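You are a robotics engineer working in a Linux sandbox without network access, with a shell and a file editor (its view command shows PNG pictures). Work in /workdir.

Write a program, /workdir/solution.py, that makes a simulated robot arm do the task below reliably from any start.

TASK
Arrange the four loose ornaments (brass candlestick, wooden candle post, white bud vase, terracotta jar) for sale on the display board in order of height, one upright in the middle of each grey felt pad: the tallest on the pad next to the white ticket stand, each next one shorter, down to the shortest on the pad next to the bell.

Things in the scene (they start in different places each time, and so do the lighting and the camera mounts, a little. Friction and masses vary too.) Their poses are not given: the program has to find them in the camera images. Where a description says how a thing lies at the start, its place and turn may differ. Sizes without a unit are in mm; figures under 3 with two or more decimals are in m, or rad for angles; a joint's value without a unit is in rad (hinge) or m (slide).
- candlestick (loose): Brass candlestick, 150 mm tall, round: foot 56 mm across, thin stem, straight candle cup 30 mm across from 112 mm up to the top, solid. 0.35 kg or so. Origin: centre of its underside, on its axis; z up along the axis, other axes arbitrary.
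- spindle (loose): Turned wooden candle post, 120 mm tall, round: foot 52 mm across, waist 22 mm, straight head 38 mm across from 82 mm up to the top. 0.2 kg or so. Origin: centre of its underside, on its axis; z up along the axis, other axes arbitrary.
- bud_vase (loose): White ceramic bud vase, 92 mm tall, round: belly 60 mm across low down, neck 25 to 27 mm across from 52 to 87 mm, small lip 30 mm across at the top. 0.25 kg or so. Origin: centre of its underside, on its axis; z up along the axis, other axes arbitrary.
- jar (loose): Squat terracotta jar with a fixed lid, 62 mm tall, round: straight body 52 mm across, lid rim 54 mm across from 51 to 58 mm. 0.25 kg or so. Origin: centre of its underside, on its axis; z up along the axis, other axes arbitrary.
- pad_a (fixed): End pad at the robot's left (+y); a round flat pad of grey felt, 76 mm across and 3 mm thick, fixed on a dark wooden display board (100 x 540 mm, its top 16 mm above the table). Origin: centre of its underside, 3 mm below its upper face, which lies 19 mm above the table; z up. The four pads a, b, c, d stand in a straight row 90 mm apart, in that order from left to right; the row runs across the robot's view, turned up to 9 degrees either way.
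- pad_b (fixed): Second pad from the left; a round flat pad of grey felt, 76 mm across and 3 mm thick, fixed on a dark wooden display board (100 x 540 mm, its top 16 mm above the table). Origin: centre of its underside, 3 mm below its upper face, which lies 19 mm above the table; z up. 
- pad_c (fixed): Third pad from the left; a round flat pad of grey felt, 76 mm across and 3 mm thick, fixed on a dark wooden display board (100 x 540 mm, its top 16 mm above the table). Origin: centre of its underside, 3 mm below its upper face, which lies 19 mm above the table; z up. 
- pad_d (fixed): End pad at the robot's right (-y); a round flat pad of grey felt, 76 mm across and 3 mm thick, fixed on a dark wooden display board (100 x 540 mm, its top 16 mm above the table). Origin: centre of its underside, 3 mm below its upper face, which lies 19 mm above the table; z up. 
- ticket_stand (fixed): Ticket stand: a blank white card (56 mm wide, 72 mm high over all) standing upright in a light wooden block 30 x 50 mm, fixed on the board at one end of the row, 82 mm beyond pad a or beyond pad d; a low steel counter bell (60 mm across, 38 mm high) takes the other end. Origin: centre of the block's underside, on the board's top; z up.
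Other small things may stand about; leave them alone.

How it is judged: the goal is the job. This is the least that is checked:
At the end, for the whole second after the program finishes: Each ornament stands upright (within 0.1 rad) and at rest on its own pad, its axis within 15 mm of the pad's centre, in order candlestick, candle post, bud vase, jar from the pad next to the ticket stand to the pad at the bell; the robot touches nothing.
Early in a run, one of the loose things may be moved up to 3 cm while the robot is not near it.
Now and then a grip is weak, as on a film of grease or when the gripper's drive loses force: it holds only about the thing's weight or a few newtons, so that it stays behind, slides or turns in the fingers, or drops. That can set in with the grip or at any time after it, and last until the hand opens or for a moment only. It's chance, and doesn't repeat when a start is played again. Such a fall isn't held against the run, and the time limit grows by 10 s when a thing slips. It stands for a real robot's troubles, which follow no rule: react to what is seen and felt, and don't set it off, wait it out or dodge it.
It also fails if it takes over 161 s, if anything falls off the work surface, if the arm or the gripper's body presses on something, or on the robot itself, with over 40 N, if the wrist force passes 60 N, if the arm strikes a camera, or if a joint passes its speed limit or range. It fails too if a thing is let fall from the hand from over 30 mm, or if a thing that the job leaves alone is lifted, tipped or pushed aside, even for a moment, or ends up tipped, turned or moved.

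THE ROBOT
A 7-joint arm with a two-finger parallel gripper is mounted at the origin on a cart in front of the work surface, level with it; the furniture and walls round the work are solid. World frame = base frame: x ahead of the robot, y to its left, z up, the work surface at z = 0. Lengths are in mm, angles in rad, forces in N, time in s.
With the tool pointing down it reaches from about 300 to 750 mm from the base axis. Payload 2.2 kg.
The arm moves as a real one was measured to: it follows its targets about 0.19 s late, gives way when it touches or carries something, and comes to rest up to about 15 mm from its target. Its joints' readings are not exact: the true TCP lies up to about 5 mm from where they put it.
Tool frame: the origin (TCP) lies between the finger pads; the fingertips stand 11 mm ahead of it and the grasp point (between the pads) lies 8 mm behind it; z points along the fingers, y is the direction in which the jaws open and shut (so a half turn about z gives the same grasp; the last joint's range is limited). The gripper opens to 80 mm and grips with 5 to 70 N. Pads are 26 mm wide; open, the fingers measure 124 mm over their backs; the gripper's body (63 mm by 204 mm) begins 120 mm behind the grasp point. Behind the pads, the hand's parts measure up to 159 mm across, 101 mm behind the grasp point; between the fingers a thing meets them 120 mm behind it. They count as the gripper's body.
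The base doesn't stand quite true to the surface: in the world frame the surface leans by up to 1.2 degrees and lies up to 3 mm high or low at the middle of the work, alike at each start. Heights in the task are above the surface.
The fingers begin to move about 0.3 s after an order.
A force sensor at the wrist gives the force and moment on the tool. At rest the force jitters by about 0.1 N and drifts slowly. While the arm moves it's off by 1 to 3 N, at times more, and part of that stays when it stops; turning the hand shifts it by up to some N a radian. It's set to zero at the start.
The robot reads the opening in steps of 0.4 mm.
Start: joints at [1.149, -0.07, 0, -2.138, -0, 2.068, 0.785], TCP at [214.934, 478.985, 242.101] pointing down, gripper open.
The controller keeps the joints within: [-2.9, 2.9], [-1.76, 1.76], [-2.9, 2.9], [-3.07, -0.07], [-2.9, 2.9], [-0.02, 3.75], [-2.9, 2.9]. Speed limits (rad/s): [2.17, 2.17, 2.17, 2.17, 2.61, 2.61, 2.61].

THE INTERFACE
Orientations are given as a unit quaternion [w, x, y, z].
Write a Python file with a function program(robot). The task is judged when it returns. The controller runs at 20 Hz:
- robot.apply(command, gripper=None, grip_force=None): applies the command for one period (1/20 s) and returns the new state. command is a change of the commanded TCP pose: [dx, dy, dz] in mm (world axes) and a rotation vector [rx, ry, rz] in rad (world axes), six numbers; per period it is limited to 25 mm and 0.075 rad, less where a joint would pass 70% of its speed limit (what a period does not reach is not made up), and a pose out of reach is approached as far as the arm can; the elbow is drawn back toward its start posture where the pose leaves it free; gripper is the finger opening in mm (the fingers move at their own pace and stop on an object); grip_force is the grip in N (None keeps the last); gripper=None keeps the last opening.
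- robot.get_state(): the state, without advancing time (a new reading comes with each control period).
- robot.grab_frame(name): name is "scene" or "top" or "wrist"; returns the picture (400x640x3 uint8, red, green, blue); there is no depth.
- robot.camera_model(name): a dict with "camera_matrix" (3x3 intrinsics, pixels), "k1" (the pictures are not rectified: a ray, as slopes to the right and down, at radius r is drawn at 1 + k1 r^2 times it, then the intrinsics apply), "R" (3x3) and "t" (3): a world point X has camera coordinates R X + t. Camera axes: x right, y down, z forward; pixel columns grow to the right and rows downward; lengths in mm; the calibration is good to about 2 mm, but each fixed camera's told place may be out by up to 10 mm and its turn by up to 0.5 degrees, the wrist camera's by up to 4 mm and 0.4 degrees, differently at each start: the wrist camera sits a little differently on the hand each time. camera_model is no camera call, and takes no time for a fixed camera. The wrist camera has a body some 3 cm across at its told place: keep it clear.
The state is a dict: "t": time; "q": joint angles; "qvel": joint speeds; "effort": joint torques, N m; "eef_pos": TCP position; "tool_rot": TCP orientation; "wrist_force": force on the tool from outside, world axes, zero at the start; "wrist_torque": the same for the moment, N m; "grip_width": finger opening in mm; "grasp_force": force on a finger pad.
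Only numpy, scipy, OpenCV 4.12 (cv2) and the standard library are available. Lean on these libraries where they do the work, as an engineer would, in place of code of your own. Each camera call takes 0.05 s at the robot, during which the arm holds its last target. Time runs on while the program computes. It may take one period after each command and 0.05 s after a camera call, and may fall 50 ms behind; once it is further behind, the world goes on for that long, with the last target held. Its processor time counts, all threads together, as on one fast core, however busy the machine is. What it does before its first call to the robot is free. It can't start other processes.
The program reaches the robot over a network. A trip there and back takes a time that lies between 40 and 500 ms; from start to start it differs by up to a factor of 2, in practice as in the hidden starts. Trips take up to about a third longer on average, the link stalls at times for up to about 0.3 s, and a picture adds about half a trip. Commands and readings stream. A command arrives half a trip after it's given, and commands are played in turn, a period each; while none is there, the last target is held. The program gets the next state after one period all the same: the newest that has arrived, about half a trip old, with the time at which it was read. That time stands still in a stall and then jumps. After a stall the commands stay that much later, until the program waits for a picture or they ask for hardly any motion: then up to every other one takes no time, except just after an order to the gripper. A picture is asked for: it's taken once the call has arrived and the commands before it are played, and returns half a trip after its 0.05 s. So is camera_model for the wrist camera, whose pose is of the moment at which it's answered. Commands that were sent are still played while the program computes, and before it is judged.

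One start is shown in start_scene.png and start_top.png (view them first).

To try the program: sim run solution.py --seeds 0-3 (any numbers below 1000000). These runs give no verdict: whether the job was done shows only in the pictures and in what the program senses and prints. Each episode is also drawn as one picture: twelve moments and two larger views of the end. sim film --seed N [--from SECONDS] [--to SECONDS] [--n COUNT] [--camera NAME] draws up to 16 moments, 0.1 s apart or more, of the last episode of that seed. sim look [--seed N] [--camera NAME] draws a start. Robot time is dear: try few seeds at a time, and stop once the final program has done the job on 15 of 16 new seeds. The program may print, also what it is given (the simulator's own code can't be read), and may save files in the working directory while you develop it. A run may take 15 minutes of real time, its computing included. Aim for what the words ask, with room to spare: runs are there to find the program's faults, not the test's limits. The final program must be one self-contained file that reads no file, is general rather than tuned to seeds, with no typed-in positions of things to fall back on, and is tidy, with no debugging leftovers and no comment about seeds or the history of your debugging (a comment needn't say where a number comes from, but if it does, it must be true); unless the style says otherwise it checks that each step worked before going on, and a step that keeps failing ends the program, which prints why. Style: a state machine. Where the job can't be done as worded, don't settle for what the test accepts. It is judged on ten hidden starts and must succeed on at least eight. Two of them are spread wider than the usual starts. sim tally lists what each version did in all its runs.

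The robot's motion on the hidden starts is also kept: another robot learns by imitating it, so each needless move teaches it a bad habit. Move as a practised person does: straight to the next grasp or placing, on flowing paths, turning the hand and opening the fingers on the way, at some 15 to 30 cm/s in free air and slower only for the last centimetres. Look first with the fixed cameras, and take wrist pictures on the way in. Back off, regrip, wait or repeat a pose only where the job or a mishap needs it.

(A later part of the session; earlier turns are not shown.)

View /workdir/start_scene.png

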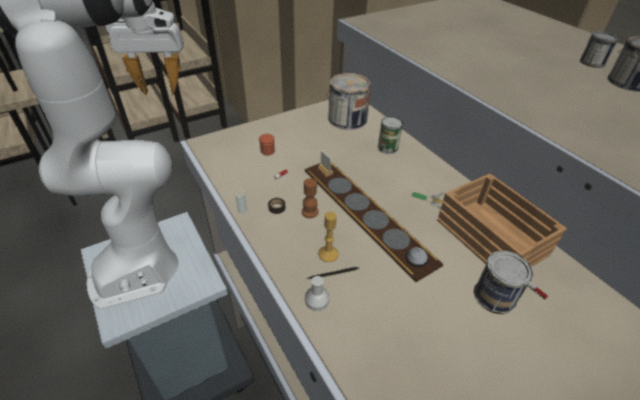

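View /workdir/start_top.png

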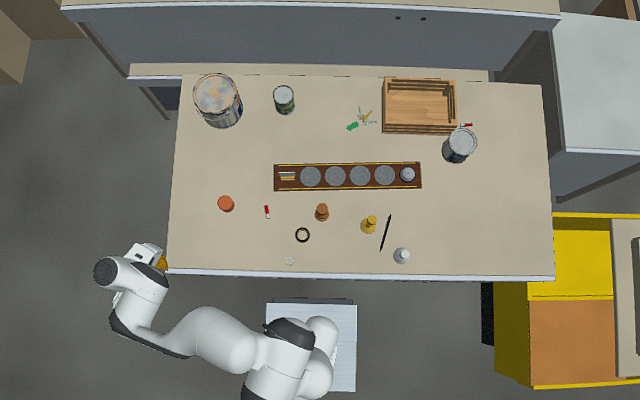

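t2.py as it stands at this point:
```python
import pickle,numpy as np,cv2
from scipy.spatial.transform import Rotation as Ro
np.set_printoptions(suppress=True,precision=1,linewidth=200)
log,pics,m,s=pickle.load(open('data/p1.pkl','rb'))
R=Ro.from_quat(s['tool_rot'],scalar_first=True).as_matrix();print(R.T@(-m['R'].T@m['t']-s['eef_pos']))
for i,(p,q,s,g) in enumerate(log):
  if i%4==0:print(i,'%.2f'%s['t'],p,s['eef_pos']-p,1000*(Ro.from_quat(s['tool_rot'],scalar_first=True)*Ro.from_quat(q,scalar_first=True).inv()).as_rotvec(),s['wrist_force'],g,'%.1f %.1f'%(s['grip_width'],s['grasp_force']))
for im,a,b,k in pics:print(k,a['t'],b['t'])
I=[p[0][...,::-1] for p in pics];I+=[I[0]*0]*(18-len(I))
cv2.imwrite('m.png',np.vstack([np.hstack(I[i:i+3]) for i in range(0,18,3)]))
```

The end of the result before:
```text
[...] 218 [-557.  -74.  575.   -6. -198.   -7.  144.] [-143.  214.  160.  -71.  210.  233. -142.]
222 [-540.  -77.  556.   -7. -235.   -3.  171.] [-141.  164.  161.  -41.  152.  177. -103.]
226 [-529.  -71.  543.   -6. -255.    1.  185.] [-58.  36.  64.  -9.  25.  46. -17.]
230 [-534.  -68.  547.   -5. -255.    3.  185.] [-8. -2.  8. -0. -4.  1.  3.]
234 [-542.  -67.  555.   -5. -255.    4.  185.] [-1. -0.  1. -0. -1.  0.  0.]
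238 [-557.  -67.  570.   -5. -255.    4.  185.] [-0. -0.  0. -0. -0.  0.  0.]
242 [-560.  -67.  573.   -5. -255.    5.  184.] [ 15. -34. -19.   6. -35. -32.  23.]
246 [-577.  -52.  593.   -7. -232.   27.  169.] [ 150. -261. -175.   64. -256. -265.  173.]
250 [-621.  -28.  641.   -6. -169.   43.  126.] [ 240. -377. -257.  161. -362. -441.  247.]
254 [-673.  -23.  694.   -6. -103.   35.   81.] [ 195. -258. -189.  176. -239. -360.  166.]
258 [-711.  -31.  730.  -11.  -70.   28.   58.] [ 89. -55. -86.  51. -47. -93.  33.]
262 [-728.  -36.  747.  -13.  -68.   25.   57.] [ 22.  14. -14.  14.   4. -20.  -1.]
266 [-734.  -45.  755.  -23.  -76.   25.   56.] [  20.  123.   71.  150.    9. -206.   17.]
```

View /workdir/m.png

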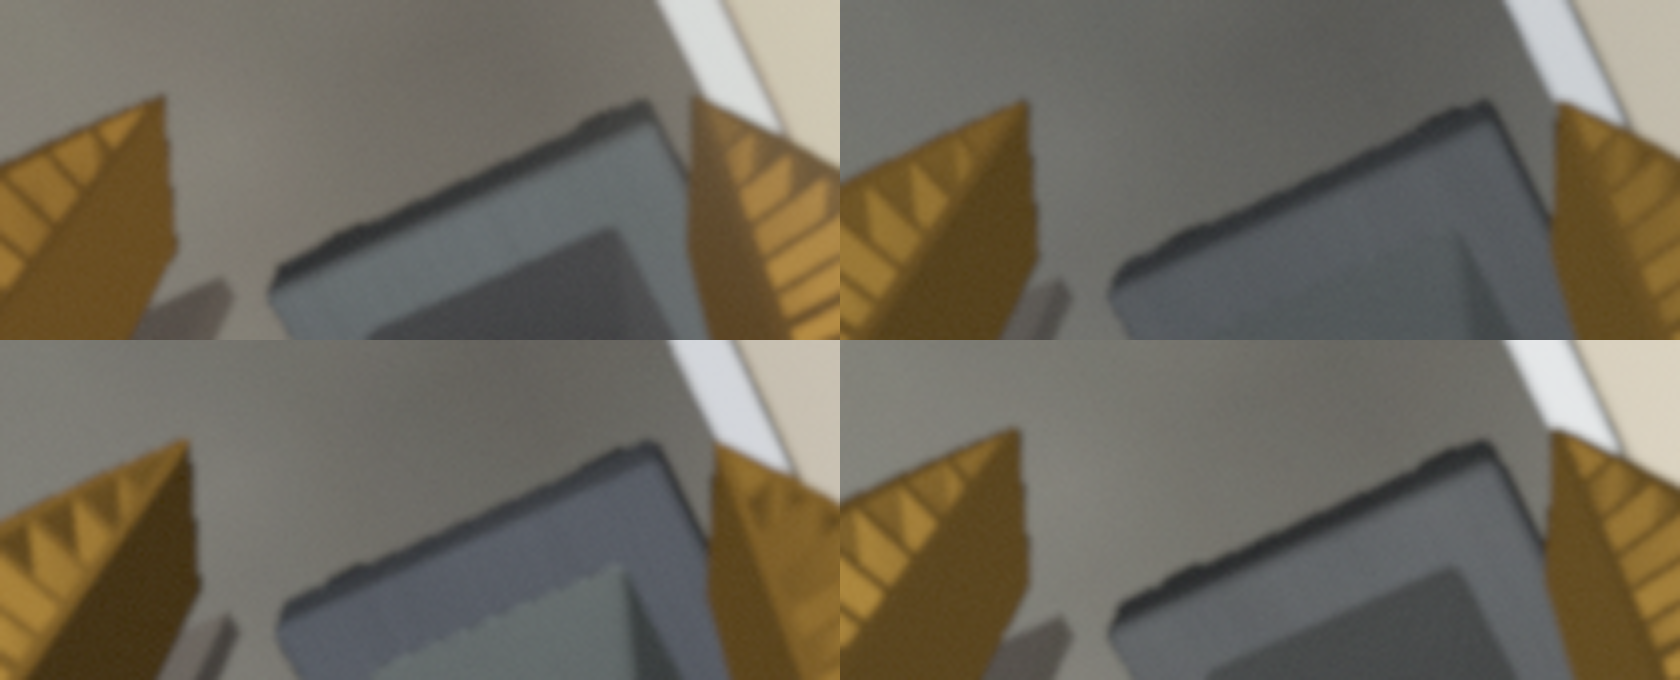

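```bash
cd /workdir; sed -n '1,12p' t3.py > t4.py; cat >> t4.py <<'E'
Q=lambda q:Ro.from_quat(q,scalar_first=True)
N=288
t=np.array([l[2]['t'] for l in log[:N]]);P=np.array([l[0] for l in log[:N]]);RC=Q(np.array([l[1] for l in log[:N]]))
pk=[p[3] for p in pics]
for delay in(.08,.12,.16,.2,.25,.3):
  A=[];B=[];sg=np.zeros(7);W=np.array([1,1,1,300,300,300])
  for k in range(1,N):
    s=log[k][2];sg=np.clip(sg+(s['q']-log[k-1][2]['q'])/.002,-1,1)
    if any(0<=k-j<7 for j in pk):continue
    J=fk(s['q'],301.3)[2]
    E=np.c_[P-s['eef_pos'],(RC*Q(s['tool_rot']).inv()).as_rotvec()]
    B.append(W*[np.interp(s['t']-delay,t,E[:,i]) for i in range(6)]);A.append(W[:,None]*np.c_[J*sg,J*s['qvel']])
  A=np.vstack(A);B=np.hstack(B);x=np.linalg.lstsq(A,B,rcond=None)[0];print(delay,x[:7]*1000,x[7:],(A@x-B).reshape(-1,6).std(0))
X=[]
for f in sorted(glob.glob('data/s_*')):
    d=pickle.load(open(f,'rb'));s=d['s'];m=d['wrist_m'];R=Q(s['tool_rot']).as_matrix();im=d['wrist'].astype('f4')
    y=np.log((im[...,0]+4)/(im[...,2]+4));r=[]
    for sd in(-1,1):
        c=m['R']@(s['eef_pos']+R@[13,sd*40.3,11])+m['t'];u=c[:2]/c[2];u=u*(1+m['k1']*u@u)*m['camera_matrix'][0,0]+m['camera_matrix'][:2,2]
        p=cv2.resize(cv2.getRectSubPix(y,(33,33),tuple(u)),None,fx=4,fy=4)>.6
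        v,w=np.nonzero(p);k=np.argmin(v+sd*.6*w);r+=[(w[k]+.5)/4-16.5,(v[k]+.5)/4-16.5]
    X.append(r)
X=np.array(X);print(X,X.mean(0),X.std(0))
I=[pics[9][0][60:240,270:380],pics[10][0][40:220,275:385],pics[11][0][50:230,285:395],pics[9][0][50:230,470:580]]
cv2.imwrite('m.png',cv2.resize(np.hstack(I)[::-1,:,::-1],None,fx=4,fy=4,interpolation=cv2.INTER_CUBIC))
E
python3 t4.py
```

View /workdir/m.png

```text
0.08 [  4.51  -1.3  -12.25  -1.12   5.31  14.11   9.96] [0.18 0.28 0.38 0.28 0.29 0.24 0.21] [7.15 5.93 6.55 3.   4.75 3.74]
0.12 [ 3.1  -1.1  -8.96 -0.5   5.33 13.91  9.48] [0.16 0.24 0.3  0.24 0.26 0.21 0.19] [5.88 4.53 5.34 2.86 4.27 2.7 ]
0.16 [ 2.06 -0.92 -6.04  0.07  5.4  13.76  9.09] [0.13 0.21 0.22 0.2  0.23 0.17 0.16] [4.91 3.53 4.26 2.73 3.92 2.  ]
0.2 [ 1.41 -0.76 -3.53  0.61  5.47 13.73  8.84] [0.1  0.17 0.15 0.16 0.19 0.13 0.12] [4.26 2.91 3.39 2.61 3.66 1.64]
0.25 [ 0.76 -0.62 -1.31  1.17  5.63 13.8   8.72] [0.06 0.12 0.07 0.11 0.14 0.08 0.08] [3.85 2.58 2.69 2.48 3.41 1.55]
0.3 [ 0.47 -0.56 -0.26  1.55  5.91 13.97  8.88] [0.01 0.07 0.01 0.06 0.09 0.03 0.03] [3.69 2.49 2.33 2.37 3.2  1.56]
[[-4.12  6.12  0.88  8.88]
 [ 1.88  7.38  4.88  7.88]
 [ 2.12  6.62  3.88  7.88]
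 [-0.38  4.12  3.38  4.62]
 [ 1.88 -1.88  5.12 -0.88]
 [ 0.88  1.38  3.38  2.12]
 [ 1.12  5.62  5.62  5.88]
 [-1.88  4.88  1.12  4.88]
 [ 2.12  4.62 10.88  7.12]
 [-2.12  4.88  1.12  5.88]
 [ 3.88  6.38  4.88  7.38]
 [-2.88  5.88 -1.88  5.38]
 [-1.88  2.88  3.12  3.62]
 [ 2.62  4.38  7.88  5.62]
 [ 1.12  6.62  7.62  9.12]
 [-1.62  8.88  6.62 11.38]
 [-7.62  4.88 -0.88  6.12]
 [-1.88  0.62  2.88  1.88]
 [ 0.38  7.88  3.88  9.12]
 [-0.12  4.62  4.12  5.62]
 [-5.38  5.88 -0.12  5.38]
 [ 0.12  2.12  4.38  2.62]
 [ 0.38  5.38  3.88  6.88]
 [ 1.88  4.88  3.38  4.88]] [-0.4   4.79  3.75  5.8 ] [2.67 2.35 2.82 2.65]
```

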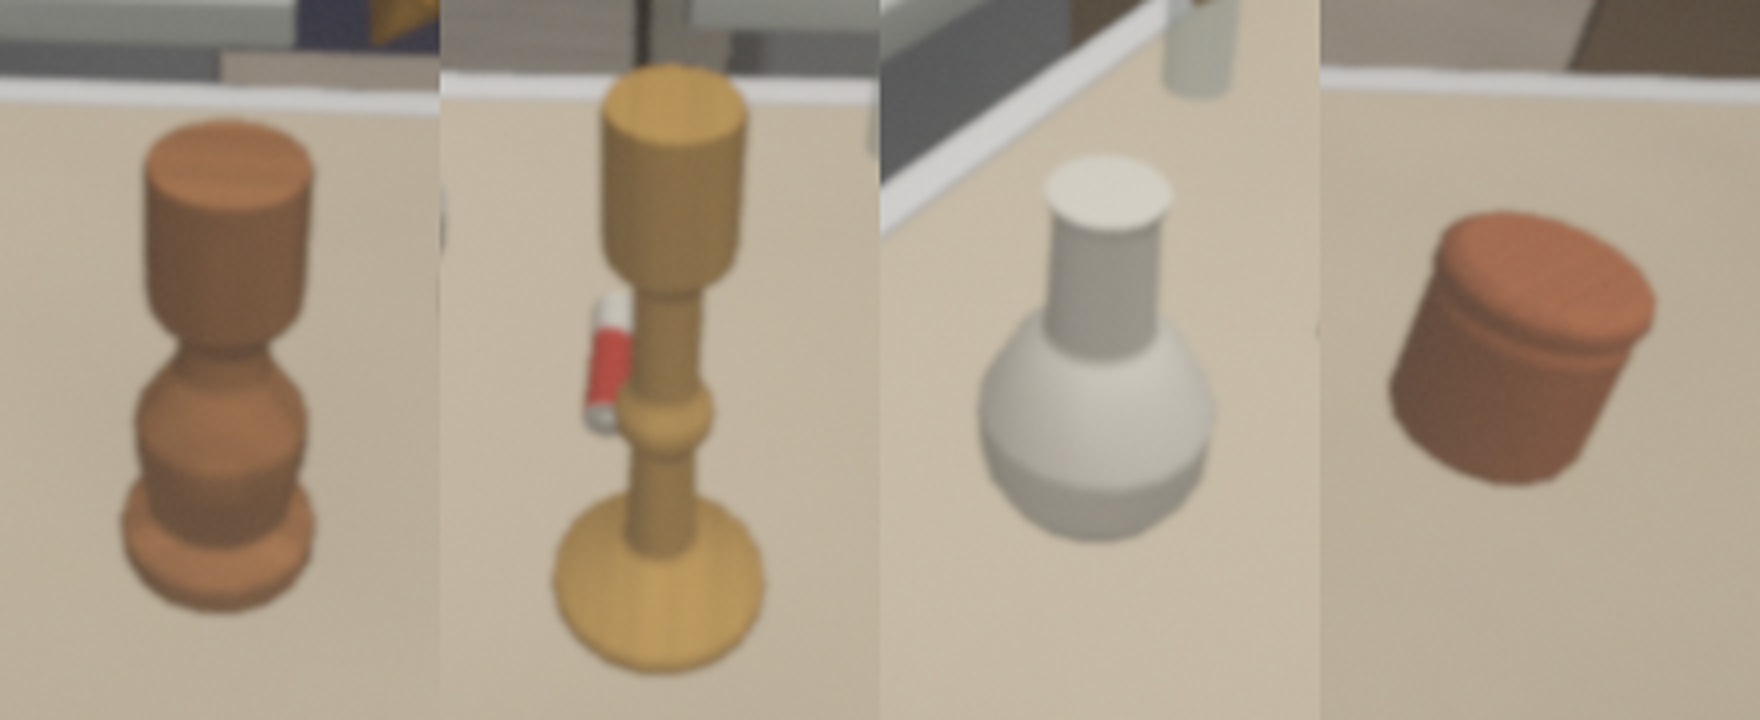

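```bash
cd /workdir; mkdir -p dev; cat > dev/a_vision.py <<'E'
"""Arrange four ornaments by height on the felt pads of a display board.

The overhead camera gives the layout, wrist pictures taken on the way in give
the last millimetres, and the wrist force tells when an ornament is down.
The state machine is the class Job at the end. Units: mm, rad, N, s.
"""
import itertools
from collections import Counter, deque, namedtuple

import cv2
import numpy as np
from scipy.interpolate import BSpline
from scipy.spatial.transform import Rotation

cv2.setNumThreads(1)
EX, EY, EZ = np.eye(3)

PAD_RADIUS = 38.0
PAD_TOP = 19.0
PAD_OFFSETS = np.array([135.0, 45.0, -45.0, -135.0])  # pads a to d along the row
END_OFFSET = 217.0                                    # ticket stand and bell
BOARD_HALF = np.array([50.0, 270.0])
WORK_CENTRE = np.array([520.0, 0.0])                  # the area that is searched
WORK_HALF = np.array([300.0, 600.0])

FINGERTIP = 11.0       # ahead of the TCP
GRASP_POINT = 8.0      # behind the TCP
FINGER_HALF = 13.0
FINGER_THICK = 22.0
MAX_OPENING = 80.0


# ---------------------------------------------------------------- geometry

def unit(v):
    return v / np.maximum(np.linalg.norm(v, axis=-1, keepdims=True), 1e-9)


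def turn(rotvec):
    return Rotation.from_rotvec(rotvec).as_matrix()


def turn_between(start, end):
    """The rotation vector (world axes) that takes one orientation to another."""
    return Rotation.from_matrix(end @ start.T).as_rotvec()


def heading(angle):
    return np.stack([np.cos(angle), np.sin(angle), np.zeros_like(angle)], -1)


def circle(count):
    return heading(np.arange(count) * 2 * np.pi / count)


class Pose(namedtuple("Pose", "base axis")):
    """Where a round thing is: the centre of its underside and its axis."""

    def at(self, height):
        return self.base + height * self.axis

    def shifted(self, offset):
        return Pose(self.base + offset, self.axis)

    def to_tool(self, pos, rot):
        return Pose((self.base - pos) @ rot, self.axis @ rot)

    def to_world(self, pos, rot):
        return Pose(pos + rot @ self.base, rot @ self.axis)

    @property
    def standing(self):
        return self.axis[2] > 0.8


class Ornament:
    """A solid of revolution, and what is known of it so far."""

    def __init__(self, name, profile, hues, grip_height, lying):
        self.name = name
        self.profile = np.array(profile, float)  # (height, radius) pairs
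        self.hues = hues                         # range of hue; None for white
        self.grip_height = grip_height
        self.lying = lying                       # heights of the two rings it lies on
        self.height = self.profile[-1, 0]
        self.radius = self.profile[:, 1].max()
        self.width = 2 * self.profile[self.profile[:, 0] >= grip_height, 1].max()
        self.pose = None
        self.pad = None
        self.placed = False

    def radius_at(self, height):
        return np.interp(height, *self.profile.T)

    def rings(self, pose, count, heights=None):
        """Surface points, shaped (ring, angle, xyz)."""
        heights = self.profile[:, 0] if heights is None else heights
        u = unit(np.cross(pose.axis, EX if abs(pose.axis[0]) < 0.7 else EY))
        spokes = circle(count) @ np.array([u, np.cross(pose.axis, u), pose.axis])
        return pose.at(heights[:, None, None]) + self.radius_at(heights)[:, None, None] * spokes

    def lying_pose(self, ground, angle):
        """Fallen over, its middle above a point, its top toward a heading."""
        low, high = self.lying
        slope = np.arctan2(self.radius_at(high) - self.radius_at(low), high - low)
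        axis = heading(angle) * np.cos(slope) + EZ * np.sin(slope)
        lift = self.radius_at(low) * np.cos(slope) - low * np.sin(slope)
        return Pose(ground - heading(angle) * self.height / 2 + EZ * lift, axis)


def make_ornaments():
    """The four ornaments, tallest first."""
    return [
        Ornament("candlestick",
                 [(0, 28), (6, 28), (15, 8.5), (55, 8), (61, 12), (67, 8), (102, 7.5),
                  (112, 15), (150, 15)], (62, 100), 132, (6, 150)),
        Ornament("candle post",
                 [(0, 26), (8, 26), (14, 18), (40, 22), (62, 11), (68, 11), (82, 19),
                  (120, 19)], (36, 66), 102, (8, 120)),
        Ornament("bud vase",
                 [(0, 20), (10, 27), (24, 30), (40, 23), (52, 13.5), (87, 12.5),
                  (92, 15)], None, 75, (24, 92)),
        Ornament("jar",
                 [(0, 26), (50, 26), (51, 27), (58, 27), (62, 23)], (8, 43), 45, (0, 51)),
    ]


class Board(namedtuple("Board", "centre angle")):
    """The middle of the row, level with the pads' faces, and the row's turn."""

    def point(self, along, across=0.0):
        return (self.centre + np.multiply.outer(along, heading(self.angle + np.pi / 2))
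                + np.multiply.outer(across, heading(self.angle)))

    def pad(self, index):
        return self.point(PAD_OFFSETS[index])

    def local(self, points):
        return ((points - self.centre) @ turn(EZ * self.angle))[..., :2]

    def covers(self, points, margin=0.0):
        local = np.abs(self.local(points))
        return (local[..., 0] < BOARD_HALF[0] + margin) & (local[..., 1] < BOARD_HALF[1] + margin)

    def on_felt(self, points, margin=0.0):
        local = np.abs(self.local(points))
        along = np.minimum(*(np.abs(local[..., 1] - offset) for offset in PAD_OFFSETS[:2]))
        return np.hypot(local[..., 0], along) < PAD_RADIUS + margin


# ------------------------------------------------------------------ vision

class View:
    """A picture with its camera; `hidden` marks pixels that are not to be used."""

    def __init__(self, image, lens, rot, eye):
        self.image, self.lens, self.rot, self.eye = image, lens, rot, eye
        self.focal = lens["camera_matrix"][0][0]
        self.hidden = np.zeros(image.shape[:2], np.uint8)
        self.table_colour = np.full(3, 160.0, np.float32)

    def project(self, points):
        cam = (points - self.eye) @ self.rot.T
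        depth = np.maximum(cam[..., 2], 1.0)
        x, y = cam[..., 0] / depth, cam[..., 1] / depth
        gain = 1 + self.lens["k1"] * np.minimum(x * x + y * y, 2.0)
        k = self.lens["camera_matrix"]
        return np.stack([x * gain * k[0][0] + k[0][2], y * gain * k[1][1] + k[1][2]], -1)

    def sample(self, points):
        """Colours at a 2-D array of world points, and whether each is in sight."""
        pixels = self.project(points).astype(np.float32)
        colour = cv2.remap(self.image, pixels, None, cv2.INTER_LINEAR,
                           borderMode=cv2.BORDER_REPLICATE)
        hidden = cv2.remap(self.hidden, pixels, None, cv2.INTER_NEAREST, borderValue=1)
        return colour.astype(np.float32), hidden == 0

    def hide(self, rings):
        fill_solid(self.hidden, self.project(rings), grow=3)

    def balance(self, table_points):
        """Take the bare table as the reference for all colours."""
        colour, seen = self.sample(table_points[None])
        if seen.sum() > 10:
            self.table_colour = np.median(colour[seen], axis=0)


class Plan:
    """A view redrawn on a level plane, its colours relative to the table's."""

    def __init__(self, view, centre, half, height, cell=2.5):
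        self.view, self.height, self.cell = view, height, cell
        cells = np.round(np.broadcast_to(half, 2) / cell).astype(int)
        self.origin = centre[:2] - cells * cell
        xs, ys = (self.origin[i] + cell * np.arange(2 * cells[i] + 1) for i in (0, 1))
        self.points = np.stack(np.broadcast_arrays(xs[None], ys[:, None], height), -1)
        colour, self.seen = view.sample(self.points)
        red, green, blue = cv2.split(np.log((colour + 4) / (view.table_colour + 4)))
        self.light = (red + green + blue) / 3
        self.warmth = cv2.blur(red - blue, (3, 3))
        self.hue = np.degrees(np.arctan2(green - blue, red - green))

    def cells(self, points):
        """Where world points appear in the plan (column, row)."""
        eye = self.view.eye
        scale = (eye[2] - self.height) / np.maximum(eye[2] - points[..., 2:], 20.0)
        return (eye[:2] + (points[..., :2] - eye[:2]) * scale - self.origin) / self.cell

    def silhouette(self, rings, grow=0):
        mask = np.zeros(self.seen.shape, np.uint8)
        fill_solid(mask, self.cells(rings), grow)
        return mask

    def bare_table(self):
        return self.seen & (np.abs(self.light) < 0.25) & (np.abs(self.warmth) < 0.07)

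    def felt(self):
        """+1 on grey felt, -1 on the board's wood, 0 elsewhere."""
        dark = self.seen & (self.light < -0.1)
        return (dark * np.clip((0.05 - self.warmth) / 0.15, -1, 1)).astype(np.float32)

    def evidence(self, item, board):
        """+1 where the colour is the ornament's, -1 where not, 0 where it can't be told."""
        felt = board.on_felt(self.points, 3.0)
        if item.hues is None:
            fit = np.minimum((-self.warmth - 0.055) / 0.03, (self.light + 0.6) / 0.1)
            alike = board.covers(self.points) & ~(felt & (self.light > -0.15))
        else:
            low, high = item.hues
            fit = np.minimum((self.warmth - 0.18) / 0.08,
                             np.minimum(self.hue - low, high - self.hue) / 5)
            alike = board.covers(self.points, 5.0) & ~board.on_felt(self.points, -3.0)
        return (np.clip(fit, -1, np.where(alike, 0, 1)) * self.seen).astype(np.float32)


def fill_solid(mask, rings, grow=0):
    """Paint the outline of a solid given as a stack of projected rings."""
    fixed = np.round(np.clip(rings, -4000, 4000) * 16).astype(np.int32)
    for pair in zip(fixed, fixed[1:]):
        hull = cv2.convexHull(np.vstack(pair))
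        cv2.fillConvexPoly(mask, hull, 1, shift=4)
        if grow:
            cv2.polylines(mask, [hull], True, 1, 2 * grow, shift=4)


def best_match(picture, template):
    """The highest correlation and the template's place (column, row) for it."""
    _, score, _, place = cv2.minMaxLoc(cv2.matchTemplate(picture, template, cv2.TM_CCORR))
    return score, np.array(place)


def fit_edges(view, points, tangents, pivot, freedoms, reach):
    """Move model edges onto the picture's edges, looking `reach` pixels to each side.

    Each freedom is a twist (shift, turn about the pivot) of about the size expected.
    Returns the fitted twist and the share of the visible edge that found a match.
    """
    rays = points - view.eye
    normals = unit(np.cross(tangents, rays))
    pixel = rays @ view.rot[2] / view.focal
    steps = np.arange(-reach - 1.5, reach + 1.6, 0.5)
    colour, seen = view.sample(points[:, None] + np.outer(pixel, steps)[..., None] * normals[:, None])
    usable = seen.all(axis=1)
    if usable.sum() < 12:
        return np.zeros(6), 0.0
    contrast = np.array([[0.33, 0.33, 0.33], [1.5, -1.5, 0], [0, 1.5, -1.5]])
    feature = colour[usable] / view.table_colour @ contrast.T
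    slope = np.linalg.norm(feature[:, 4:] - feature[:, :-4], axis=-1)
    steps = steps[3:-3]
    left, middle, right = slope[:, :-2], slope[:, 1:-1], slope[:, 2:]
    strength = np.minimum(middle, 0.25) * ((middle >= left) & (middle > right) & (middle > 0.04))
    places = steps + 0.25 * (left - right) / np.minimum(left - 2 * middle + right, -1e-6)
    jacobian = (np.c_[normals, np.cross(points - pivot, normals)] @ freedoms.T / pixel[:, None])[usable]
    rows, amounts = np.arange(len(jacobian)), np.zeros(len(freedoms))
    for spread in np.geomspace(reach, 0.8, 7):
        expected = jacobian @ amounts
        weights = strength / (1 + ((places - expected[:, None]) / spread) ** 2) ** 2
        choice = weights.argmax(axis=1)
        found, weighted = places[rows, choice], jacobian.T * weights[rows, choice] * 2
        amounts = np.linalg.solve(weighted @ jacobian + np.eye(len(amounts)), weighted @ found)
    matched = (np.abs(found - jacobian @ amounts) < 1.2) & (strength[rows, choice] > 0)
    return amounts @ freedoms, matched.mean()


def twists(shifts=(), turns=()):
    return np.array([np.r_[s, 0, 0, 0] for s in shifts] + [np.r_[0, 0, 0, t] for t in turns])


def outline(view, item, pose):
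    """Points and tangents along an ornament's outline and the rim of its top."""
    heights = np.union1d(item.profile[:, 0], np.arange(0, item.height, 5.0))
    rings = item.rings(pose, 40, heights)
    ahead = np.roll(rings, -1, axis=1)
    around, along, middles = ahead - rings, np.diff(rings, axis=0), (rings + ahead) / 2
    sides = (np.cross(around[:-1], along) * (view.eye - middles[:-1])).sum(-1) > 0
    level = (view.eye - pose.base) @ pose.axis
    facing = np.vstack([np.full(40, level < 0), sides, np.full(40, level > item.height)])
    rims, flanks = facing[1:] != facing[:-1], sides != np.roll(sides, 1, axis=1)
    points = np.vstack([middles[rims], (rings[:-1] + along / 2)[flanks]])
    tangents = np.vstack([around[rims], along[flanks]])
    body = np.zeros_like(view.hidden)
    fill_solid(body, view.project(item.rings(pose, 24)))
    pixels = view.project(points).astype(np.float32)
    inner = cv2.remap(cv2.erode(body, np.ones((5, 5))), pixels[None], None, cv2.INTER_NEAREST)[0]
    keep = np.unique(np.round(pixels / 3) @ [1, 4096], return_index=True)[1]
    keep = keep[inner[keep] == 0]
    top = facing[-1] & facing[-2]
    return np.vstack([points[keep], middles[-1][top]]), np.vstack([tangents[keep], around[-1][top]])


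def refine_ornament(view, item, pose, freedoms, reaches=(6, 3)):
    """Fit a nearly known pose to the picture; returns it and its support (0 to 1)."""
    for reach in reaches:
        pivot = pose.at(item.grip_height)
        twist, support = fit_edges(view, *outline(view, item, pose), pivot, freedoms, reach)
        pose = pose.shifted(-pivot).to_world(pivot + twist[:3], turn(twist[3:]))
    return pose, support


def match_ornament(plan, evidence, item, pose, reach):
    """Slide a pose to where its silhouette best covers the evidence; gives score and pose."""
    rings = plan.cells(item.rings(pose, 16))
    corner = np.floor(rings.min(axis=(0, 1))) - 4
    size = np.minimum(np.ceil(rings.max(axis=(0, 1))) + 5 - corner, 250).astype(int)
    body = np.zeros(size[::-1], np.uint8)
    fill_solid(body, rings - corner)
    border = cv2.dilate(body, np.ones((7, 7))) - body
    template = (0.65 * body / max(body.sum(), 1) - 0.35 * border / max(border.sum(), 1))
    slack = int(reach / plan.cell)
    window = cv2.warpAffine(evidence, np.c_[np.eye(2), slack - corner], tuple(size + 2 * slack))
    score, place = best_match(window, template.astype(np.float32))
    eye = plan.view.eye[2]
    scale = (eye - pose.at(item.height / 2)[2]) / (eye - plan.height)
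    return score, pose.shifted(np.r_[(place - slack) * plan.cell * scale, 0])


def find_ornament(plan, item, board, others=(), may_lie=False):
    """Search a whole plan for an ornament; returns the best score (up to 1) and pose."""
    evidence = plan.evidence(item, board)
    for other in others:
        taken = plan.silhouette(other.rings(other.pose, 12), grow=1) > 0
        evidence[taken] = np.minimum(evidence[taken], 0)
    mass = np.maximum(evidence, 0)
    near, wide = (int(span / plan.cell) | 1 for span in (42, 110))
    blobs = cv2.blur(mass, (near, near)) - cv2.blur(mass, (wide, wide))
    results = []
    for _ in range(4):
        _, peak, _, place = cv2.minMaxLoc(blobs)
        if results and (peak < 0.15 or max(score for score, _ in results) > 0.7):
            break
        cv2.circle(blobs, place, near, 0, -1)
        spot = plan.points[place[1], place[0]]
        floor = board.centre[2] - (0 if board.covers(spot) else PAD_TOP)
        sight = (plan.view.eye - spot) / (plan.view.eye[2] - spot[2])
        ground, ground_lying = (spot + sight * (floor + middle - spot[2]) - EZ * middle
                                for middle in (item.height / 2, item.radius))
        poses = [Pose(ground, EZ)]
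        if may_lie:
            poses += [item.lying_pose(ground_lying, a) for a in np.arange(24) * np.pi / 12]
        matches = [match_ornament(plan, evidence, item, pose, 70) for pose in poses]
        finalists = matches[:1] + sorted(matches[1:], key=lambda m: -m[0])[:3]
        results += [match_ornament(plan, evidence, item, pose, 15) for _, pose in finalists]
    return max(results, key=lambda m: m[0])


def refine_board(view, board, freedoms, reaches):
    """Fit the pads' rims to the picture; returns the board and its support (0 to 1)."""
    spokes = np.tile(circle(36), (4, 1))
    for reach in reaches:
        rims = np.repeat(board.point(PAD_OFFSETS), 36, axis=0) + PAD_RADIUS * spokes
        twist, support = fit_edges(view, rims, np.cross(EZ, spokes), board.centre, freedoms, reach)
        board = Board(board.centre + twist[:3], board.angle + twist[5])
    return board, support


def match_board(plan, felt, angle):
    """The best place in a plan for a board at this angle: score (up to 1) and board."""
    half = np.round(np.array([80.0, 190.0]) / plan.cell).astype(int)
    points = plan.points[:2 * half[1] + 1, :2 * half[0] + 1]
    board = Board(points[half[1], half[0]], angle)
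    pads = board.on_felt(points)
    wood = board.covers(points) & ~pads
    score, place = best_match(felt, (pads / pads.sum() - wood / wood.sum()).astype(np.float32) / 2)
    return score, Board(board.centre + np.r_[place * plan.cell, 0], angle)


def find_board(view):
    """The board in the overhead picture, or None."""
    plan = Plan(view, WORK_CENTRE + [40, 0], WORK_HALF, PAD_TOP, cell=5.0)
    felt = plan.felt()
    score, board = max((match_board(plan, felt, a) for a in np.linspace(-0.21, 0.21, 7)),
                       key=lambda m: m[0])
    board, support = refine_board(view, board, twists([10 * EX, 10 * EY], [0.05 * EZ]), (3, 2))
    return board if score > 0.5 and support > 0.5 else None


def track_board(view, board):
    """The board as a wrist picture shows it, or None if too little of it is in sight."""
    plan = Plan(view, board.centre, np.array([116.0, 226.0]), board.centre[2], cell=3.0)
    score, board = match_board(plan, plan.felt(), board.angle)
    if score < 0.15:
        return None
    board, support = refine_board(view, board, twists([6 * EX, 6 * EY, 4 * EZ], [0.01 * EZ]), (5, 2))
    return board if support > 0.6 else None


def ticket_side(view, board):
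    """+1 if the ticket stand is beyond pad a, -1 if beyond pad d: the bell's end is all grey."""
    along, across = np.meshgrid(*2 * [np.linspace(-18, 18, 13)])
    warm = {}
    for side in (1, -1):
        colour = view.sample(board.point(side * END_OFFSET + along, across) + 12 * EZ)[0]
        colour /= view.table_colour
        warm[side] = np.mean(colour[..., 0] > 1.25 * colour[..., 2])
    return max(warm, key=warm.get) if abs(warm[1] - warm[-1]) > 0.15 else None
E
cat > t5.py <<'E'
exec(open('dev/a_vision.py').read())
import pickle,glob,time
np.set_printoptions(suppress=True,precision=1,linewidth=200)
def draw(im,v,pts,sc,c=(0,255,0)):
    for p in v.project(pts.reshape(-1,3)): cv2.circle(im,tuple(int(x) for x in np.round((p+.5)*sc-.5)),1,c,-1)
TP=np.array([(x,y,0.) for x in range(300,750,25) for y in range(-450,450,25)])
for k,f in list(enumerate(sorted(glob.glob('data/s_*'))))[::-1]:
    d=pickle.load(open(f,'rb'));m=d['top_m'];t0=time.process_time()
    v=View(d['top'],m,m['R'],-m['R'].T@m['t']);v.balance(TP);b=find_board(v);O=make_ornaments()
    pl=Plan(v,WORK_CENTRE,WORK_HALF,PAD_TOP,3.5);r=[]
    for o in O:
        s,o.pose=find_ornament(pl,o,b);r.append('%.2f %s'%(s,o.pose.base[:2].round()))
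    t1=time.process_time()-t0
    print(k,b.centre,'%.2f'%b.angle,ticket_side(v,b),*r,'2nd',*['%.2f'%find_ornament(pl,o,b,[o])[0] for o in O],'%.3f'%t1)
log,pics,m,s=pickle.load(open('data/p1.pkl','rb'))
M=lambda s:Rotation.from_quat(s['tool_rot'],scalar_first=True).as_matrix()
e=M(s).T@(-m['R'].T@m['t']-s['eef_pos']);Rc=m['R']@M(s);I=[]
for k,(im,a,s,_) in enumerate(pics[:13]):
    v=View(im,m,Rc@M(s).T,s['eef_pos']+M(s)@e);v.balance(TP);out=cv2.resize(im[...,::-1],None,fx=2,fy=2)
    for sd in(1,-1):
        w=s['grip_width']/2
        R=np.array([[(x*hx,sd*(w+y),z) for x in(-1,1) for y in(0,t)] for z,hx,t in((11,13,4),(-30,16,20),(-100,20,34))])
        v.hide(s['eef_pos']+R@M(s).T)
    out[cv2.resize(v.hidden,None,fx=2,fy=2)>0]//=2
    t0=time.process_time();bb=track_board(v,b);print(k,'board',bb,'%.3f'%(time.process_time()-t0))
    for o in O:
        t0=time.process_time()
        pl=Plan(v,o.pose.base,150.,PAD_TOP);sc,p=find_ornament(pl,o,bb or b)
        if sc<.4:continue
        p2,su=refine_ornament(v,o,p,twists([6*EX,6*EY,4*EZ]));print('   ',o.name,'%.2f %.2f'%(sc,su),p.base,p2.base,'%.3f'%(time.process_time()-t0))
        draw(out,v,outline(v,o,p2)[0],2)
    I.append(out)
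cv2.imwrite('m.png',np.vstack([np.hstack([I[i][50:700,200:1200],I[j][50:700,200:1200]]) for i,j in((0,6),(9,11))]))
E
OMP_NUM_THREADS=1 python3 t5.py
```

View /workdir/m.png

```text
23 [618.4  57.2  19. ] 0.04 -1 0.91 [479. -95.] 0.81 [ 331. -342.] 0.75 [505. 389.] 0.85 [507.  90.] 2nd 0.21 0.35 0.56 -0.10 0.080
22 [659.5 -43.   19. ] -0.12 1 0.91 [ 509. -108.] 0.90 [ 430. -253.] 0.88 [556. 241.] 0.85 [396. 146.] 2nd 0.36 0.05 0.56 -0.22 0.072
21 [620.  102.5  19. ] -0.13 1 0.92 [482. -31.] 0.73 [348. 376.] 0.85 [ 443. -217.] 0.82 [455.  80.] 2nd 0.15 0.28 0.60 0.19 0.058
20 [540.2 144.   19. ] -0.13 1 0.92 [ 533. -186.] 0.87 [ 385. -318.] 0.81 [353. 279.] 0.88 [427. 149.] 2nd 0.09 0.34 0.51 0.06 0.059
19 [ 671.3 -121.2   19. ] 0.01 1 0.89 [ 557. -135.] 0.83 [400. 209.] 0.91 [ 505. -348.] 0.88 [320. 327.] 2nd 0.22 0.33 0.56 -0.11 0.059
18 [653.2  74.6  19. ] -0.13 -1 0.87 [539. 159.] 0.85 [464. 253.] 0.91 [ 383. -334.] 0.85 [ 497. -247.] 2nd 0.30 0.07 0.59 -0.23 0.065
17 [629.8  36.   19. ] -0.04 -1 0.81 [ 441. -162.] 0.78 [ 461. -246.] 0.59 [ 752. -527.] 0.89 [417.  73.] 2nd 0.08 0.45 0.54 0.01 0.047
16 [661.2 -71.6  19. ] -0.13 1 0.86 [ 488. -248.] 0.71 [437. 147.] 0.85 [549. 389.] 0.80 [ 392. -306.] 2nd 0.13 0.33 0.56 0.22 0.041
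15 [673.9 -66.8  19. ] -0.04 1 0.94 [ 508. -190.] 0.83 [559.  61.] 0.83 [383. 293.] 0.86 [ 399. -386.] 2nd 0.23 0.22 0.56 -0.14 0.042
14 [ 557.6 -108.5   19. ] 0.12 1 0.93 [ 434. -186.] 0.84 [460. 379.] 0.90 [408. 210.] 0.86 [ 330. -327.] 2nd 0.18 0.30 0.57 -0.19 0.044
13 [684.7  15.3  19. ] -0.07 1 0.89 [547.  44.] 0.75 [468. -34.] 0.91 [525. 344.] 0.80 [ 500. -202.] 2nd 0.17 0.25 0.55 0.06 0.041
12 [669.   15.6  19. ] -0.10 -1 0.91 [ 309. -315.] 0.84 [532. -38.] 0.85 [470. 334.] 0.79 [535. 205.] 2nd 0.18 0.36 0.55 -0.12 0.057
11 [646.3  13.   19. ] -0.11 -1 0.89 [424. 105.] 0.70 [ 399. -366.] 0.92 [360. 224.] 0.81 [ 448. -125.] 2nd 0.14 0.41 0.54 0.14 0.074
10 [600.   83.8  19. ] -0.14 -1 0.90 [451.  14.] 0.84 [450. 202.] 0.86 [359. 196.] 0.83 [ 302. -292.] 2nd 0.22 0.47 0.48 -0.20 0.046
9 [674.2 -46.2  19. ] 0.09 1 0.86 [542. 102.] 0.87 [464.  21.] 0.61 [ 766. -541.] 0.74 [ 445. -323.] 2nd 0.20 0.39 0.51 -0.13 0.050
8 [642.3  13.2  19. ] 0.08 -1 0.92 [495. 298.] 0.87 [440.  24.] 0.86 [ 442. -376.] 0.83 [ 427. -118.] 2nd 0.18 0.32 0.54 -0.20 0.045
7 [647.7  35.6  19. ] -0.08 1 0.93 [536.  44.] 0.80 [ 526. -167.] 0.84 [ 563. -310.] 0.83 [459. 212.] 2nd 0.22 0.30 0.57 -0.04 0.047
6 [683.9 -30.4  19. ] -0.03 1 0.87 [563.  13.] 0.78 [ 474. -202.] 0.87 [332. 399.] 0.79 [486. 195.] 2nd 0.20 0.36 0.54 -0.08 0.047
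5 [682.1 -25.7  19. ] -0.13 -1 0.89 [553.  37.] 0.82 [393. 185.] 0.89 [418. -76.] 0.82 [ 500. -268.] 2nd 0.20 0.47 0.40 -0.13 0.044
4 [662.4  29.9  19. ] -0.07 -1 0.94 [454. 220.] 0.87 [ 395. -321.] 0.57 [ 759. -531.] 0.72 [ 518. -170.] 2nd 0.19 0.39 0.53 0.06 0.040
3 [639.7  71.8  19. ] 0.03 -1 0.93 [401. 193.] 0.82 [ 502. -386.] 0.83 [522. 172.] 0.86 [469. -21.] 2nd 0.22 0.37 0.58 -0.18 0.053
2 [ 661.5 -120.8   19. ] -0.12 1 0.84 [485. 156.] 0.83 [331. 311.] 0.84 [501. -79.] 0.88 [ 545. -195.] 2nd 0.17 0.31 0.53 -0.18 0.050
1 [667.8 -65.8  19. ] -0.15 1 0.90 [580.  82.] 0.82 [464. 403.] 0.92 [484. -20.] 0.87 [ 441. -170.] 2nd 0.17 0.38 0.53 0.06 0.052
0 [659.3  40.   19. ] 0.13 1 0.79 [499. 210.] 0.75 [ 488. -116.] 0.84 [367. 289.] 0.84 [ 452. -334.] 2nd 0.18 0.31 0.60 0.05 0.042
0 board None 0.003
    bud vase 0.71 0.91 [377.1 275.4   0. ] [378.9 276.8   0.8] 0.008
1 board None 0.006
    candlestick 0.50 0.64 [534.5 178.8   0. ] [532.8 179.4  -0.8] 0.008
    bud vase 0.85 0.94 [401.  260.6   0. ] [403.5 260.1   4.2] 0.008
2 board Board(centre=array([679. ,  31.5,  28.2]), angle=np.float64(0.1804706285470051)) 0.008
    candlestick 0.56 0.66 [510.9 194.1   9.2] [509.5 193.9   3.8] 0.013
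3 board Board(centre=array([689.5,   2.7,  25.9]), angle=np.float64(0.14083561863890795)) 0.008
    candlestick 0.61 0.84 [520.7 152.6   6.9] [516.8 154.    0.1] 0.013
    jar 0.43 0.50 [ 494.4 -209.4    6.9] [ 489.4 -212.4    2.3] 0.015
4 board Board(centre=array([672.2,  23. ,  22.9]), angle=np.float64(0.17588630245005502)) 0.009
    jar 0.58 0.76 [ 474.3 -365.6    3.9] [ 474.  -366.5    2.8] 0.016
5 board Board(centre=array([646.3,  -1. ,  18.3]), angle=np.float64(0.17517206941370153)) 0.009
    jar 0.84 0.73 [ 447.8 -388.    -0.7] [ 446.3 -392.8   -6.4] 0.011
6 board None 0.008
    candle post 0.49 0.71 [ 497.5 -135.     0. ] [ 495.9 -134.6   -2.3] 0.011
    bud vase 0.42 1.00 [359.1 261.9   0. ] [360.8 260.4   0.3] 0.014
    jar 0.86 0.74 [ 467.7 -357.9    0. ] [ 466.3 -361.5   -3.9] 0.011
7 board None 0.005
    candle post 0.72 0.91 [ 485.4 -130.7    0. ] [ 485.8 -128.    -2.7] 0.013
    jar 0.90 0.60 [ 456.6 -347.     0. ] [ 457.8 -347.8   -2.1] 0.011
8 board None 0.004
    jar 0.90 0.66 [ 457.4 -347.3    0. ] [ 458.2 -346.4   -0.5] 0.012
9 board None 0.005
    candle post 0.40 0.88 [ 492.3 -135.3    0. ] [ 492.7 -136.1   -0.5] 0.022
    bud vase 0.69 0.84 [361.1 271.6   0. ] [362.5 270.9   1.1] 0.025
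    jar 0.87 0.81 [ 462.6 -355.     0. ] [ 455.7 -359.8   -5.3] 0.011
10 board None 0.004
    bud vase 0.75 0.93 [376.5 274.6   0. ] [379.2 273.    1. ] 0.009
11 board Board(centre=array([679.5,  35.1,  18.9]), angle=np.float64(0.15108315685090287)) 0.007
    bud vase 0.76 0.91 [378.7 276.1  -0.1] [380.2 279.1   2.2] 0.010
    jar 0.48 0.39 [ 487.  -349.6   -0.1] [ 486.  -349.1    0.3] 0.020
12 board None 0.009
    candlestick 0.47 0.69 [499.4 177.5   0. ] [497.4 177.5  -2.2] 0.011
```

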